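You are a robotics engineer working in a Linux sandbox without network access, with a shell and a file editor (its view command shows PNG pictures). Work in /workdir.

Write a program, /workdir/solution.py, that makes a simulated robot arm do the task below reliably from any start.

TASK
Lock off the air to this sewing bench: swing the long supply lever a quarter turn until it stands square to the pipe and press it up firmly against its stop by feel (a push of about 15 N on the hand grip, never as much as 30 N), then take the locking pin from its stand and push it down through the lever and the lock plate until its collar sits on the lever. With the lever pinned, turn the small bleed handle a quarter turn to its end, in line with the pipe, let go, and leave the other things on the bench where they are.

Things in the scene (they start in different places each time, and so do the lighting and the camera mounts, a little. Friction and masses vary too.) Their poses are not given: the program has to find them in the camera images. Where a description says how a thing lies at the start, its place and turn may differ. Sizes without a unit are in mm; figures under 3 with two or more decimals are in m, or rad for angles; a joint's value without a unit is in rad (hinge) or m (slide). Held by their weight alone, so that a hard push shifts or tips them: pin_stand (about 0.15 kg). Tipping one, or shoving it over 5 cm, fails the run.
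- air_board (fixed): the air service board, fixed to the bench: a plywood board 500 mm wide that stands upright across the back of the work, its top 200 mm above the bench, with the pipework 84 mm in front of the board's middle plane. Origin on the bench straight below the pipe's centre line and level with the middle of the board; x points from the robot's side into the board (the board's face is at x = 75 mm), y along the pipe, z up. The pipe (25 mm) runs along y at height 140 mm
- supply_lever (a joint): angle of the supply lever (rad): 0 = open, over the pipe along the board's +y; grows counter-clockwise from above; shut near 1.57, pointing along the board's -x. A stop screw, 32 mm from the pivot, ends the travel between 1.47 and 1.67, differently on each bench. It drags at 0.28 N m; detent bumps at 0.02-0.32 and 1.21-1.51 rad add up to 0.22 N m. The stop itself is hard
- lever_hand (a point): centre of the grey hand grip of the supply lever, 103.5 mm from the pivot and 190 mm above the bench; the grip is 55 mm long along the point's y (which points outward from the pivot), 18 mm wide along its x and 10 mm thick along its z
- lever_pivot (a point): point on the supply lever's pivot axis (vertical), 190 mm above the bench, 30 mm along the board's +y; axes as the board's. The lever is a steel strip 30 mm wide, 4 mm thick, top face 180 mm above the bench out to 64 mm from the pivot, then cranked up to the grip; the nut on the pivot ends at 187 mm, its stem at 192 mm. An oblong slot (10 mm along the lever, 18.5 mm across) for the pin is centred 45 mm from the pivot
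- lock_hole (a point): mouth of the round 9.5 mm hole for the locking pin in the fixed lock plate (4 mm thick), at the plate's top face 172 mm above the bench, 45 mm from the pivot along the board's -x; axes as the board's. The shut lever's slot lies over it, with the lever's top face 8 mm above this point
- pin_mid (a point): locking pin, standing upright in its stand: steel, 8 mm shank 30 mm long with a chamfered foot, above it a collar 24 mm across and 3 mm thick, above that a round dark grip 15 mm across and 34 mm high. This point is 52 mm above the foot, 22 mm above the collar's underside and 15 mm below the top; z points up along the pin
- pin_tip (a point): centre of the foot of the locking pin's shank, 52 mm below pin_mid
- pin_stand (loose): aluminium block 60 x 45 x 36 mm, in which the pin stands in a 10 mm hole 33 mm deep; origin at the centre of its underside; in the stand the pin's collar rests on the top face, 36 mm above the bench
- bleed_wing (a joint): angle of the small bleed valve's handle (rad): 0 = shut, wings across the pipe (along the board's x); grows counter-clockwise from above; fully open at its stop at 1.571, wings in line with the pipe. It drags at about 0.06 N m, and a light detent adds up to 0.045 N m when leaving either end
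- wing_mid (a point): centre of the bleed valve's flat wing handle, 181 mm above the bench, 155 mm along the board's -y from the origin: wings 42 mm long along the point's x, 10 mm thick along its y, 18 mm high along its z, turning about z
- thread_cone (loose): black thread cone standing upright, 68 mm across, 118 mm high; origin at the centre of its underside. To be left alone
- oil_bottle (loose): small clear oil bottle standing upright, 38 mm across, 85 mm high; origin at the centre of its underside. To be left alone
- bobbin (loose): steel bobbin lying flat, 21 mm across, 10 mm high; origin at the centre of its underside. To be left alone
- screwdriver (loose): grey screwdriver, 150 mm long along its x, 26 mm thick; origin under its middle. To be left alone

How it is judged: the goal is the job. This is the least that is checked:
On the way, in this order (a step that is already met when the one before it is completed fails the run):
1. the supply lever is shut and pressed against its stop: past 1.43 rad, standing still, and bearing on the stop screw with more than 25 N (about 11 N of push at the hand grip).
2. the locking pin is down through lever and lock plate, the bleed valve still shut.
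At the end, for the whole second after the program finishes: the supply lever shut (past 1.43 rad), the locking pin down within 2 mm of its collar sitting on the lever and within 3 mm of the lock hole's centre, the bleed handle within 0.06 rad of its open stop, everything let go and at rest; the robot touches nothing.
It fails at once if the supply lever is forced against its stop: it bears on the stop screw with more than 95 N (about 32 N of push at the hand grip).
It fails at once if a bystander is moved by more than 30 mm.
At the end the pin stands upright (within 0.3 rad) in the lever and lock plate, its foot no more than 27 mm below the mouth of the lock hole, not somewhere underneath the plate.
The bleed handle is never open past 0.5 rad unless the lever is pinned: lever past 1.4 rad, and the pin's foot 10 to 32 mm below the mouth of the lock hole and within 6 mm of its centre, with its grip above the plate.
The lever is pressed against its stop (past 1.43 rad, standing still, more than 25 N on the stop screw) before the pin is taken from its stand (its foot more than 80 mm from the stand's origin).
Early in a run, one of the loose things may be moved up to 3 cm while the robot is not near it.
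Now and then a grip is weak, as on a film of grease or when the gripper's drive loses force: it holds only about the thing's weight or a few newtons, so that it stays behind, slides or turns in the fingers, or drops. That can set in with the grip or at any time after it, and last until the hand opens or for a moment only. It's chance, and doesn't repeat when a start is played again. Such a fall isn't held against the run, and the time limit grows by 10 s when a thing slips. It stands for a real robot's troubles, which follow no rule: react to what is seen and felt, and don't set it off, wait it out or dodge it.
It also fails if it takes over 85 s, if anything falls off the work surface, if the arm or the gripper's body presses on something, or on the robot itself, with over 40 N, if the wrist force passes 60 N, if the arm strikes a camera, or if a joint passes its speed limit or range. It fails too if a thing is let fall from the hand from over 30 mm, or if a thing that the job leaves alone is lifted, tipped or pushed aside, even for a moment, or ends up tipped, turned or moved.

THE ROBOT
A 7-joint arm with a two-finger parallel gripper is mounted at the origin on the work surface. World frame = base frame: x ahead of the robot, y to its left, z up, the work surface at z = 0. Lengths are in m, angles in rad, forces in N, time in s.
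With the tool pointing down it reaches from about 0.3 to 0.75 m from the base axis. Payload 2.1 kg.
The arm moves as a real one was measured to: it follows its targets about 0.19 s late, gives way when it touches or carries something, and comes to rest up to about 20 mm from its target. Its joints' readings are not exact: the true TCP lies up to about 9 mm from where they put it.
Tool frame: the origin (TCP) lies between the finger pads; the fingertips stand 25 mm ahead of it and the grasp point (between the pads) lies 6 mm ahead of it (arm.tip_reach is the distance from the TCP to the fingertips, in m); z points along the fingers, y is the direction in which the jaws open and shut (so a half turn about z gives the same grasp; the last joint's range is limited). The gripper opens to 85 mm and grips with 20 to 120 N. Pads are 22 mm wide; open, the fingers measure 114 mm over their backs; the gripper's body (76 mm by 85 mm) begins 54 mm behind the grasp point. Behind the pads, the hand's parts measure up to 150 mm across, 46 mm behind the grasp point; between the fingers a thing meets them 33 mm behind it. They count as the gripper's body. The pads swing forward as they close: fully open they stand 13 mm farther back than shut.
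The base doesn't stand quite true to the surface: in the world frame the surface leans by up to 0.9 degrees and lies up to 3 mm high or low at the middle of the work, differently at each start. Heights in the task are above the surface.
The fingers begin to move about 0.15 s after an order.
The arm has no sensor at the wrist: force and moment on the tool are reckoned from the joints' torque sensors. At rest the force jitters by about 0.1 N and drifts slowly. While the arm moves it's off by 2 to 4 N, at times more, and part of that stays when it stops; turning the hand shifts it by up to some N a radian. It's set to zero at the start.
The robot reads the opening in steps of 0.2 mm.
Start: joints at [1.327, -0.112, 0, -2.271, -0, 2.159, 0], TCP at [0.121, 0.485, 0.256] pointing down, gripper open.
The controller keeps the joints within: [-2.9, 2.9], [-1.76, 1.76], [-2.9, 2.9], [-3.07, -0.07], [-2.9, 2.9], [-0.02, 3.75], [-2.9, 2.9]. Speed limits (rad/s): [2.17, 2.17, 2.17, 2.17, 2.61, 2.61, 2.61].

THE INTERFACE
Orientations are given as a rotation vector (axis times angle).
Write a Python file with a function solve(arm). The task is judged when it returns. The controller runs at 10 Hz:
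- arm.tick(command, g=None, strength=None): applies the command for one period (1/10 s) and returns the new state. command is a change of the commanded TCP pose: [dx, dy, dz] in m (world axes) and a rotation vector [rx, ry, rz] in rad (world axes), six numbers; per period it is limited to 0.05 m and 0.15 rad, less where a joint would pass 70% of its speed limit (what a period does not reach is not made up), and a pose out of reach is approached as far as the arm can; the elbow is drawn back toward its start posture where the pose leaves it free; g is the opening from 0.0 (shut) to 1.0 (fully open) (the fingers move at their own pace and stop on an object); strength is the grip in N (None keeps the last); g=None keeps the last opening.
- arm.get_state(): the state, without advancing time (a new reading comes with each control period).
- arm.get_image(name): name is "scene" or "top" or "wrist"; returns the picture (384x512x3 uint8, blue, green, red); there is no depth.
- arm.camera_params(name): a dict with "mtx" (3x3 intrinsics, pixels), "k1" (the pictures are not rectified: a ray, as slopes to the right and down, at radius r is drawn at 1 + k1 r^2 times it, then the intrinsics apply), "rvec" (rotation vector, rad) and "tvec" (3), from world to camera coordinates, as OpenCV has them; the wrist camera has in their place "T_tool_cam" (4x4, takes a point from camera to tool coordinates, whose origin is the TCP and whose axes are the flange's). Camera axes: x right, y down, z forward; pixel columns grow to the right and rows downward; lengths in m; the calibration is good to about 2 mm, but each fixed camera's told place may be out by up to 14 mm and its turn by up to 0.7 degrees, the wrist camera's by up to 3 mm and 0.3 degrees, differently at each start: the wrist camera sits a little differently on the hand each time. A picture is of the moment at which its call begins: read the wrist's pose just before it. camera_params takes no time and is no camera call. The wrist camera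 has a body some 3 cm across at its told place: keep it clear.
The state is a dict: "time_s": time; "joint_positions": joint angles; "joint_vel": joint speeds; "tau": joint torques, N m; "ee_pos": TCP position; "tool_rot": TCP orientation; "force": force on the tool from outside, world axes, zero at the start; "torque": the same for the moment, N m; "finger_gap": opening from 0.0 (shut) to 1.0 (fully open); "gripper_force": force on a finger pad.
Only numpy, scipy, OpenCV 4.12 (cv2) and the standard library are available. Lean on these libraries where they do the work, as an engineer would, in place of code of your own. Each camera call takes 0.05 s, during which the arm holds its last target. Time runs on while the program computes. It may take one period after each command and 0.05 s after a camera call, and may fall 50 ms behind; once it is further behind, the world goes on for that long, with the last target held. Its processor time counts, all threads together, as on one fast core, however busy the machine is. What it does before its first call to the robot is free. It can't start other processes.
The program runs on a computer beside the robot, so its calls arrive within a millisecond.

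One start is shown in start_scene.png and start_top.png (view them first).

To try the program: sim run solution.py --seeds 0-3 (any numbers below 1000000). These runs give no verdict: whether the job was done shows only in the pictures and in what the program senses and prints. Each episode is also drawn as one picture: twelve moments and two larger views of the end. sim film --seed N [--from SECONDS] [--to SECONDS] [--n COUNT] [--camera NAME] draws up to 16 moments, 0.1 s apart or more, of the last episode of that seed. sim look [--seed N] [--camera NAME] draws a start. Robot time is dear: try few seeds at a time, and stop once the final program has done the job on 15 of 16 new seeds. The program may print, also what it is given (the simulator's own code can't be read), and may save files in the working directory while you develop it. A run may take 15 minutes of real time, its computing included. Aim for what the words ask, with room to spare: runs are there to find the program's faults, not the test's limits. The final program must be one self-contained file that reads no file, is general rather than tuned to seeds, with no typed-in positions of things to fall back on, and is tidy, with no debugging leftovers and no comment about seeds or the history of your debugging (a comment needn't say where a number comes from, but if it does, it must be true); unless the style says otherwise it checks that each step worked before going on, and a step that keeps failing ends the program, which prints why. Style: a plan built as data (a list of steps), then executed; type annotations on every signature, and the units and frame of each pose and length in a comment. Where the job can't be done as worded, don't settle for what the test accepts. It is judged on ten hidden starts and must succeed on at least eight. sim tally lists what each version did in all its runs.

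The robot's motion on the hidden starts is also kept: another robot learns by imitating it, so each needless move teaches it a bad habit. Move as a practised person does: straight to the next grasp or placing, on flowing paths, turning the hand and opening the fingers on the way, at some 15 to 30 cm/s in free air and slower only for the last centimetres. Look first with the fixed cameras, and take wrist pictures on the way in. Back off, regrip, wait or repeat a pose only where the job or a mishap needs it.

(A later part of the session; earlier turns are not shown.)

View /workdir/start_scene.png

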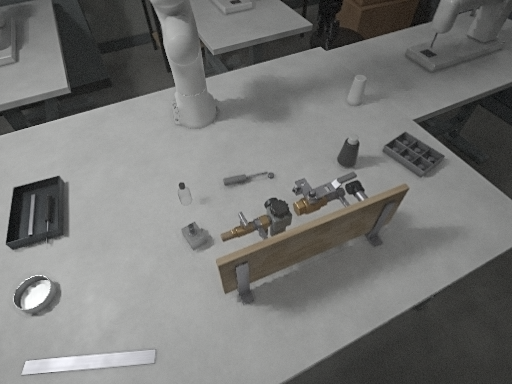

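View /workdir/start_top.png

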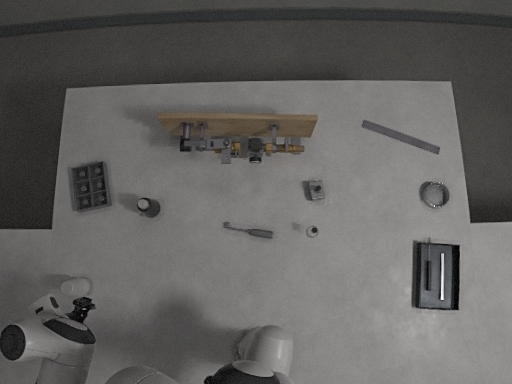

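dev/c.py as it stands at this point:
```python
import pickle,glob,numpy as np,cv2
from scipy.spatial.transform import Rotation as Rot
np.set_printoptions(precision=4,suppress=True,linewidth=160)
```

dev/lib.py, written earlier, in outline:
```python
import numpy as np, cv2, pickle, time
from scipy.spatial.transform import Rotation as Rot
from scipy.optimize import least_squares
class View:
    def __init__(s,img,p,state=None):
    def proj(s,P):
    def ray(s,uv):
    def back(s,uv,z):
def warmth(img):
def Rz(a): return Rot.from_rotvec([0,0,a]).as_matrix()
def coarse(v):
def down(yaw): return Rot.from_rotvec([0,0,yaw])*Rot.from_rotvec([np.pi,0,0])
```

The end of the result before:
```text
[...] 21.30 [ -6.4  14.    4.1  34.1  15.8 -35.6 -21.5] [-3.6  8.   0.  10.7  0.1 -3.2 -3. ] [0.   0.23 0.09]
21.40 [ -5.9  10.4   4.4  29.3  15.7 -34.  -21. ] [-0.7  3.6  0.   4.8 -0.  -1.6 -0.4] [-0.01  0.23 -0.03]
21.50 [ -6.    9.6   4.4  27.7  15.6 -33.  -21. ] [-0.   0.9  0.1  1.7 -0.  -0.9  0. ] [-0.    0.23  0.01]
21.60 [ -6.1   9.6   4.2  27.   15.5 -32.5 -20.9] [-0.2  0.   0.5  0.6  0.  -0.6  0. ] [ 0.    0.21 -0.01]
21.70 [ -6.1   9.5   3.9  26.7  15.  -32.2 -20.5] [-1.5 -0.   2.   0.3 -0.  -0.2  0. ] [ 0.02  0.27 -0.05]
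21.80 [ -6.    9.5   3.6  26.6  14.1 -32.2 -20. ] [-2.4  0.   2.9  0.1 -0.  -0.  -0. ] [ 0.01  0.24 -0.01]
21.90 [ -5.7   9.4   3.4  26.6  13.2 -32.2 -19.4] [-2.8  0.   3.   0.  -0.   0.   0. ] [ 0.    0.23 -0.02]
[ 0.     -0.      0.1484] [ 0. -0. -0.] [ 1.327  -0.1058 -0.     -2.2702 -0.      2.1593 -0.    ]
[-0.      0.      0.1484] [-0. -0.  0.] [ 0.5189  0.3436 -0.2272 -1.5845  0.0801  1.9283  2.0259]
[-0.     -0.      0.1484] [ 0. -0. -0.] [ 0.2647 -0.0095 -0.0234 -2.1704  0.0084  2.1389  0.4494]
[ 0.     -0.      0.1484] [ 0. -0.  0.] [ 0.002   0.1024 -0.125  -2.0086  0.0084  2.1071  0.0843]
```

```bash
cd /workdir/dev; cat > t4.py <<'E'
from c import *
from lib import *
L=.107+.1484
rows=[]
for k,f in enumerate(sorted(glob.glob('../data/p1_*'))):
    d=pickle.load(open(f,'rb'))
    T=d['t']
    for i,(p,y,s) in enumerate(T):
        q=s['joint_positions'];pp,R,J=fk(q,L)
        e=np.r_[p-s['ee_pos'],(down(y)*Rot.from_rotvec(s['tool_rot']).inv()).as_rotvec()]
        eq=np.linalg.pinv(J)@e
        v=(T[min(i+1,len(T)-1)][2]['joint_positions']-T[max(i-1,0)][2]['joint_positions'])/max(T[min(i+1,len(T)-1)][2]['time_s']-T[max(i-1,0)][2]['time_s'],.1)
        rows.append((k,e,eq,J,v,s['joint_vel']))
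for k in (0,1):
  for j in range(7):
    A=[];b=[]
    for kk,e,eq,J,v,vm in rows:
        if kk!=k or abs(v[j])<0.006 or abs(vm[j])<0.006: continue
        xd=J@vm
        A.append([np.sign(v[j]),1,vm[j],-(J[:3,j]@e[:3]),-(J[3:,j]@e[3:]),J[:3,j]@xd[:3],J[3:,j]@xd[3:]]);b.append(eq[j])
    A=np.array(A);b=np.array(b)
    x=np.linalg.lstsq(A[:,:3],b,rcond=None)[0]; r=np.std(A[:,:3]@x-b)
    Kq=[40,30,50,25,35,25,10][j];Kd=[4,6,5,5,3,2,1][j]
    o=[]
    for kx in(400,750):
      t=Kq*b-kx*A[:,3]-15*A[:,4]-Kd*A[:,2]-37*A[:,5]-2*A[:,6]
      x2=np.linalg.lstsq(A[:,:3],t,rcond=None)[0];o+=[x2.round(2),np.std(A[:,:3]@x2-t).round(3)]
    print(k,j+1,len(b),x.round(3),r.round(4),*o)
E
python3 t4.py
```

```text
0 1 164 [-0.002  0.002  0.175] 0.0053 [-0.38  0.38 21.54] 1.027 [-0.61  0.61 45.07] 1.931
0 2 105 [ 0.018 -0.011  0.249] 0.0126 [ 0.89 -0.98  0.58] 0.68 [ 1.23 -1.5  -1.67] 1.45
0 3 146 [ 0.007 -0.008  0.06 ] 0.0031 [ 1.39 -1.61 12.14] 0.974 [ 2.71 -3.39 31.85] 1.725
0 4 103 [ 0.025 -0.004  0.25 ] 0.0111 [1.12 0.23 5.14] 0.739 [ 1.85  0.48 12.08] 1.313
0 5 36 [0.018 0.001 0.172] 0.0015 [ 1.02 -0.47  4.36] 0.343 [ 0.8  -1.75 19.73] 0.9
0 6 78 [ 0.031 -0.     0.184] 0.0066 [ 0.84  0.01 -3.3 ] 0.515 [  0.51  -0.05 -12.17] 1.324
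0 7 83 [0.024 0.008 0.182] 0.0174 [0.6  0.35 1.79] 0.374 [0.6  0.35 1.79] 0.374
1 1 118 [-0.002  0.002  0.173] 0.0068 [-0.39  0.39 23.94] 1.398 [-0.64  0.64 50.73] 2.617
1 2 90 [ 0.017 -0.012  0.259] 0.0136 [ 1.   -1.11  0.3 ] 0.749 [ 1.51 -1.69 -2.99] 1.609
1 3 100 [ 0.001 -0.007  0.157] 0.0059 [ 0.23 -1.78 28.07] 1.2 [ 0.8  -3.8  56.64] 2.111
1 4 97 [ 0.025 -0.005  0.262] 0.0135 [1.12 0.25 5.03] 0.745 [ 1.85  0.56 11.29] 1.322
1 5 45 [0.013 0.008 0.191] 0.0049 [0.7  0.23 3.37] 0.5 [ 0.87 -0.25 -7.85] 1.254
1 6 80 [0.031 0.001 0.213] 0.0067 [ 0.97  0.06 -6.59] 0.446 [  0.84   0.04 -20.58] 1.111
1 7 103 [0.019 0.006 0.191] 0.0156 [0.45 0.25 2.06] 0.386 [0.45 0.25 2.06] 0.386
```

```bash
cd /workdir/dev; cat > t5.py <<'E'
from c import *
from lib import *
from scipy.optimize import least_squares
L=.107+.1484
def simj(t,qc,q0,P):
    m,tau,d,b,dl,st,vs=P
    # command i starts at t[i]-0.1
    dt=0.004;q=q0;v=0;out=[];T=t[0]-0.1;i=0;k=0
    ts=t-0.1+dl
    while k<len(t):
        while i+1<len(t) and T>=ts[i+1]: i+=1
        a=min(max((T-ts[i])/0.1,0),1); c=qc[i]*a+(qc[i-1] if i else q0)*(1-a) if RAMP else qc[i]
        F=c-q-b; dd=d*(1+st*np.exp(-abs(v)/vs))
        vn=(m*v+dt*F)
        vn=np.sign(vn)*max(abs(vn)-dt*dd,0)/(m+dt*tau)
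        v=vn;q+=v*dt;T+=dt
        if T>=t[k]-1e-9: out.append(q);k+=1
    return np.array(out)
RAMP=True
for k,f in enumerate(sorted(glob.glob('../data/p1_*'))):
    d=pickle.load(open(f,'rb'));T=d['t'];t=np.array([s['time_s'] for _,_,s in T]);Q=np.array([s['joint_positions'] for _,_,s in T]);QC=[]
    for p,y,s in T:
        q=s['joint_positions'].copy()
        for _ in range(3):
            pp,R,J=fk(q,L);q+=np.linalg.pinv(J)@np.r_[p-pp,(down(y)*Rot.from_matrix(R).inv()).as_rotvec()]
        QC.append(q)
    QC=np.array(QC)
    Q[:,0]+=Q[:,2];QC[:,0]+=QC[:,2]
    for j in (0,1,3,4,5,6):
        fn=lambda x:(simj(t,QC[:,j],Q[0,j],[x[0],x[1],x[2],x[3],x[4],x[5],0.03])-Q[:,j])*1e3
        r=least_squares(fn,[.005,.12,[.004,.015,0,.02,.014,.028,.012][j],0,0.01,0.1],x_scale=[.003,.05,.005,.005,.02,.2],diff_step=None,bounds=([1e-4,0,0,-1,-.1,-.5],[1,1,1,1,.2,2]),loss='soft_l1',max_nfev=25)
        print(k,j+1,r.x,np.std(r.fun).round(2),np.median(abs(r.fun)).round(2))
E
python3 t5.py
```

```text
0 1 [ 0.0089  0.1066  0.0013 -0.001   0.0688 -0.5   ] 1.55 0.8
0 2 [ 0.015   0.1471  0.0255 -0.0095  0.0773 -0.4256] 6.62 1.06
0 4 [ 0.0103  0.1985  0.0278 -0.0031  0.0442  0.0342] 4.43 0.67
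0 5 [0.0002 0.2621 0.0126 0.0016 0.0194 0.3701] 1.29 0.24
0 6 [ 0.0065  0.1672  0.0336 -0.0005  0.042  -0.2171] 2.68 1.59
0 7 [ 0.012   0.1624  0.0223  0.0018  0.016  -0.3788] 4.54 0.89
1 1 [ 0.0083  0.1032  0.0032 -0.0014  0.066  -0.5   ] 1.65 0.78
1 2 [ 0.0128  0.1526  0.0262 -0.0092  0.0794 -0.5   ] 6.66 1.15
1 4 [ 0.0025  0.1758  0.028  -0.0026  0.0707 -0.0075] 5.31 1.44
1 5 [ 0.0035  0.251   0.0106  0.0092 -0.03    0.7821] 2.47 0.15
1 6 [ 0.0001  0.051   0.0325 -0.0001  0.1661 -0.1019] 2.34 0.65
1 7 [0.0001 0.0976 0.0157 0.0013 0.0945 0.0733] 3.46 0.43
```

```bash
cd /workdir/dev; which gcc cc; cat > dyn.py <<'E'
from c import *
from lib import *
L=.107+.1484
MS=[4.97,.647,3.229,3.588,1.226,1.667,.736+1.1]
COM=[(.0039,.0021,-.0476),(-.0031,-.0287,.0035),(.0275,.0393,-.0665),(-.0532,.1044,.0275),(-.012,.0411,-.0384),(.0601,-.0141,-.0105),(0,0,.125)]
IN=[.01,.02,.03,.025,.03,.005,.012]
def mass(q):
    T=np.eye(4);O=[];Z=[];M=np.zeros((7,7))
    for i,((a,d,al),t) in enumerate(zip(DH,q)):
        ca,sa,ct,st=np.cos(al),np.sin(al),np.cos(t),np.sin(t)
        T=T@np.array([[ct,-st,0,a],[st*ca,ct*ca,-sa,-sa*d],[st*sa,ct*sa,ca,ca*d],[0,0,0,1]])
        O.append(T[:3,3]);Z.append(T[:3,2]);c=T[:3,3]+T[:3,:3]@COM[i]
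        Jv=np.cross(Z,c-np.array(O)).T;Jw=np.array(Z).T
        M[:i+1,:i+1]+=MS[i]*Jv.T@Jv+IN[i]*Jw.T@Jw
    return M
KQ=np.array([40,30,50,25,35,25,10.]);KD=np.array([4,6,5,5,3,2,1.])
# params: kx,kr,dx,dr,arm,delay, f7, b7, visc7, payload, kq7scale
X0=np.r_[400,15,37,2,.1,.02,[.4,1.2,.4,1.1,.6,.8,.4],np.zeros(7),np.ones(7)*.5,2.,np.ones(7)]
def mats(X,J,M):
    A=J[:3].T@J[:3];B=J[3:].T@J[3:];I=np.eye(7)
    K=I*(KQ*X[:,28:35])[:,None]+X[:,0,None,None]*A+X[:,1,None,None]*B
    D=I*(KD+X[:,20:27])[:,None]+X[:,2,None,None]*A+X[:,3,None,None]*B
    return K,D,M+I*X[:,4,None,None],X[:,13:20]-X[:,27:28]*J[2]
def step(q,v,fr,c,K,M,Ai,b,f,dt):
    v0=np.einsum('bij,bj->bi',Ai,np.einsum('bij,bj->bi',M,v)+dt*(np.einsum('bij,bj->bi',K,c-q)+b+fr))
    for it in range(2):
      for j in range(7):
        n=np.clip(fr[:,j]-v0[:,j]/(dt*Ai[:,j,j]),-f[:,j],f[:,j]);v0+=Ai[:,:,j]*(dt*(n-fr[:,j]))[:,None];fr[:,j]=n
    return q+v0*dt,v0
def prep(T):
    t=np.array([s['time_s'] for _,_,s in T]);Q=np.array([s['joint_positions'] for _,_,s in T]);QC=[]
    for p,y,s in T:
        q=s['joint_positions'].copy()
        for _ in range(3):
            pp,R,J=fk(q,L);q+=np.linalg.pinv(J)@np.r_[p-pp,((down(y) if np.isscalar(y) else y)*Rot.from_matrix(R).inv()).as_rotvec()]
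        QC.append(q)
    return t,Q,np.array(QC),[fk(q,L)[2] for q in Q],[mass(q) for q in Q]
def simulate(X,D_):
    t,Q,QC,Js,Ms=D_;n=len(X);q=np.tile(Q[0],(n,1));v=q*0;fr=q*0;out=[q*0];dt=.0125
    for i in range(1,len(t)):
        J=Js[i];K,D,M,b=mats(X,J,Ms[i]);Ai=np.linalg.inv(M+dt*D+dt*dt*K)
        N=np.eye(7)-np.linalg.pinv(J)@J
        ns=int(round((t[i]-t[i-1])/dt))
        for k in range(ns):
            tt=t[i-1]+(k+1)*dt
            a=np.clip((tt-(t[i]-.1)-X[:,5:6])/.05+.5,0,1)
            c=QC[i]*a+QC[i-1]*(1-a)
            c=c+(q-c)@N
            q,v=step(q,v,fr,c,K,M,Ai,b,X[:,6:13],dt)
        q=q+(Q[i]-q)@N
        out.append((q-Q[i]))
    return np.einsum('tij,tbj->bti',np.array(Js),np.array(out))*np.r_[1e3,1e3,1e3,200,200,200]
if __name__=='__main__':
  SC=np.r_[200,8,20,1,.1,.03,np.ones(7)*.3,np.ones(7)*.2,np.ones(7)*2,1,np.ones(7)*.2]
  for f in sorted(glob.glob('../data/p1_*')):
    D_=prep(pickle.load(open(f,'rb'))['t']);x=X0.copy()
    for it in range(10):
        Xs=np.vstack([x,x+np.diag(SC*.03)]);r=simulate(Xs,D_).reshape(len(Xs),-1)
        Jc=(r[1:]-r[0]).T/.03;w=1/np.sqrt(1+abs(r[0]))
        Jw=Jc*w[:,None]
        dx=np.linalg.solve(Jw.T@Jw+np.eye(len(x))*13,-Jw.T@(r[0]*w)-3*(x-X0)/SC)
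        if it in(0,9):print(it,r[0].reshape(-1,6).std(0))
        x=x+dx*SC;x[4]=max(x[4],.02)
    print(x[:6],'\nf',x[6:13],'\nb',x[13:20],'\nvisc',x[20:27],x[27],'\nkq',x[28:]);np.save('x.npy',x)
E
OMP_NUM_THREADS=1 python3 dyn.py
```

```text
0 [6.4167 5.6969 1.5965 0.9469 0.9279 6.9886]
9 [0.6725 0.9154 0.6586 0.4529 0.3821 0.2674]
[220.6626   8.7717  25.1506   1.3915   0.1014   0.1004] 
f [0.0159 0.7155 0.4712 0.8567 0.6142 1.0076 0.3556] 
b [-0.0352  0.2143  0.0179  0.2841 -0.015   0.106  -0.0543] 
visc [ 3.115  -0.152   1.6504  1.4037  2.2363  0.4707  0.223 ] 0.8398578101443228 
kq [1.017  0.9743 0.9954 1.0764 0.9224 1.1781 0.9845]
0 [7.0996 4.7236 1.6259 1.3425 0.9897 7.5922]
9 [0.724  0.9963 0.6707 0.7795 0.6297 0.3039]
[223.4551   8.2257  23.6981   1.2972   0.073    0.1031] 
f [0.3333 0.769  0.3039 0.8223 0.3907 1.0924 0.3262] 
b [-0.0255  0.1853  0.2568  0.3523  0.17    0.1283 -0.0537] 
visc [ 2.6251 -0.2526  1.5547  1.369   4.1663 -0.2589  0.2386] 0.9524796758999882 
kq [1.0587 0.9864 0.9657 1.0209 0.8658 1.2417 0.9888]
which: no gcc in (/usr/local/sbin:/usr/local/bin:/usr/sbin:/usr/bin:/sbin:/bin)
which: no cc in (/usr/local/sbin:/usr/local/bin:/usr/sbin:/usr/bin:/sbin:/bin)
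```

```bash
cd /workdir/dev; cat > fake.py <<'E'
from dyn import *
class Fake:
    def __init__(s,seed,q=None):
        r=s.r=np.random.default_rng(seed);x=np.load('/workdir/dev/x.npy');x[6:13]*=r.uniform(.7,1.3,7);x[27]*=r.uniform(.5,1.5);x[13:20]+=r.normal(0,.1,7)
        s.X=x[None];s.q=np.array([q if q is not None else [.15,-.05,0,-2.2,0,2.15,0]]);s.qc=s.q[0].copy();s.v=s.q*0;s.fr=s.q*0;s.t=0;s.prev=s.qc.copy()
    def get_state(s):
        p,R,J=fk(s.q[0],L)
        return dict(time_s=s.t,joint_positions=s.q[0].copy(),joint_vel=s.v[0]+s.r.normal(0,.003,7),ee_pos=p,tool_rot=Rot.from_matrix(R).as_rotvec(),force=np.zeros(3),torque=np.zeros(3),finger_gap=1,gripper_force=0)
    def tick(s,c,g=None,strength=None):
        p,R,J=fk(s.qc,L);p=p+c[:3];R=Rot.from_rotvec(c[3:])*Rot.from_matrix(R);old=s.qc.copy()
        for _ in range(3):
            pp,RR,J=fk(s.qc,L);s.qc=s.qc+np.linalg.pinv(J)@np.r_[p-pp,(R*Rot.from_matrix(RR).inv()).as_rotvec()]
        J=fk(s.q[0],L)[2];K,D,M,b=mats(s.X,J,mass(s.q[0]));dt=.0125;Ai=np.linalg.inv(M+dt*D+dt*dt*K)
        for k in range(8):
            tt=(k+1)*dt;a=np.clip((tt-s.X[0,5])/.05+.5,0,1);a0=np.clip((tt+.1-s.X[0,5])/.05+.5,0,1)
            cc=s.prev+(old-s.prev)*a0+(s.qc-old)*a
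            s.q,s.v=step(s.q,s.v,s.fr,cc[None],K,M,Ai,b,s.X[:,6:13],dt)
        s.prev=old;s.t+=.1
        return s.get_state()
E
cat > t6.py <<'E'
from fake import *
import sys
KQ=np.array([41,30,49,26,32,30,10.]);F=np.array([.3,.74,.35,.84,.45,1.05,.34]);BB=np.array([0,.2,0,.32,0,.12,-.05])
def run(seed,frac,eps,ki,pred,lead,verbose=False,ob=0.004):
    a=Fake(seed);s=a.get_state();cp=s['ee_pos'].copy();cR=Rot.from_rotvec(s['tool_rot']);I=np.zeros(7);r=np.random.default_rng(seed)
    R0=down(.15);cur=cp.copy();res=[];s=a.get_state()
    for seg in range(6):
        dv=r.normal(size=3);dv/=np.linalg.norm(dv)
        dist,T=((.08,.8),(.003,.3),(.02,.6))[seg%3]
        if seg%3==2: dv=np.array([0,0,-1.])
        p0=cur;cur=cur+dv*dist
        path=lambda t:p0+(cur-p0)*(lambda u:u*u*(3-2*u))(np.clip(t/T,0,1))
        E=[]
        for i in range(int(T*10)+15):
            t=i*.1-lead+.1;q=s['joint_positions'];J=fk(q,L)[2];Jp=np.linalg.pinv(J)
            eo=(R0*Rot.from_rotvec(s['tool_rot']).inv()).as_rotvec();eo=eo-np.clip(eo,-ob,ob)
            err=Jp@np.r_[path(t)-s['ee_pos'],eo]
            drive=Jp@np.r_[path(t+lead)-s['ee_pos'],eo]-pred*s['joint_vel']
            K=np.diag(KQ)+220*J[:3].T@J[:3]+8.5*J[3:].T@J[3:]
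            sg=np.clip(drive/eps,-1,1)
            stuck=abs(s['joint_vel'])<0.012
            I=np.where(I*sg<0,I*.5,I); I=np.clip(I+ki*F*sg*stuck,-.8*F,.8*F)
            u=J@np.linalg.solve(K,frac*F*sg+I-BB+.9*J[2])
            tp=path(t+lead)+u[:3];tR=Rot.from_rotvec(u[3:])*R0
            s=a.tick(np.r_[tp-cp,(tR*cR.inv()).as_rotvec()]);cp,cR=tp,tR
            E.append(s['ee_pos']-cur)
            if verbose:print(seg,i,((s['ee_pos']-path(t+.1))*1e3).round(1),(eo*1e3).round(),(u[:3]*1e3).round(1))
        E=np.array(E)*1e3;n=int(T*10)
        res.append([np.linalg.norm(E[n+k]) for k in(3,6,10,14)]+[np.linalg.norm(E[:,:2],axis=1).max() if seg%3==2 else 0])
    return np.array(res)
if __name__=='__main__':
  from multiprocessing import Pool
  cfg=[(f,e,k,p,l) for f in(.6,.8) for e in(.001,.002) for k in(.06,.12) for p in(.1,.2) for l in (.28,)]
  def ev(c):
    r=np.vstack([run(s,*c) for s in range(6)]);return c,r[:,:4].mean(0).round(2),np.percentile(r[:,:4],90,axis=0).round(2),r[2::3,4].mean().round(2)
  import multiprocessing as mp
  for o in mp.get_context('fork').Pool(4).map(ev,cfg):print(*o)
E
OMP_NUM_THREADS=1 python3 t6.py
```

```text
(0.6, 0.001, 0.06, 0.1, 0.28) [1.47 0.94 0.79 0.55] [2.63 1.54 1.29 0.97] 1.37
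(0.6, 0.001, 0.06, 0.2, 0.28) [2.11 1.38 0.97 0.71] [4.11 2.24 1.66 1.13] 1.43
(0.6, 0.001, 0.12, 0.1, 0.28) [1.6  0.8  0.61 0.54] [3.13 1.22 1.25 0.94] 1.45
(0.6, 0.001, 0.12, 0.2, 0.28) [1.93 1.02 0.68 0.51] [3.81 1.76 1.27 0.76] 1.66
(0.6, 0.002, 0.06, 0.1, 0.28) [1.62 1.01 0.76 0.63] [2.91 1.65 1.42 0.99] 1.77
(0.6, 0.002, 0.06, 0.2, 0.28) [2.24 1.53 1.05 0.81] [4.09 2.27 1.64 1.15] 1.59
(0.6, 0.002, 0.12, 0.1, 0.28) [1.48 0.74 0.52 0.48] [2.67 1.22 0.79 0.8 ] 1.44
(0.6, 0.002, 0.12, 0.2, 0.28) [1.97 1.15 0.71 0.62] [4.29 1.83 1.15 0.81] 1.69
(0.8, 0.001, 0.06, 0.1, 0.28) [1.34 0.68 0.56 0.44] [2.5  1.   0.91 0.79] 1.13
(0.8, 0.001, 0.06, 0.2, 0.28) [1.95 1.02 0.6  0.48] [4.12 1.78 0.94 0.79] 1.32
(0.8, 0.001, 0.12, 0.1, 0.28) [1.38 0.7  0.64 0.61] [2.91 1.2  1.12 1.  ] 1.78
(0.8, 0.001, 0.12, 0.2, 0.28) [1.64 0.91 0.61 0.54] [3.85 1.57 1.03 0.98] 1.69
(0.8, 0.002, 0.06, 0.1, 0.28) [1.36 0.87 0.66 0.57] [2.61 1.4  1.03 0.89] 1.25
(0.8, 0.002, 0.06, 0.2, 0.28) [2.07 1.16 0.82 0.66] [4.07 1.82 1.28 0.89] 1.55
(0.8, 0.002, 0.12, 0.1, 0.28) [1.49 0.67 0.53 0.47] [3.5  1.1  0.92 0.76] 1.62
(0.8, 0.002, 0.12, 0.2, 0.28) [1.75 0.97 0.79 0.54] [3.63 1.54 1.46 0.78] 1.7
```

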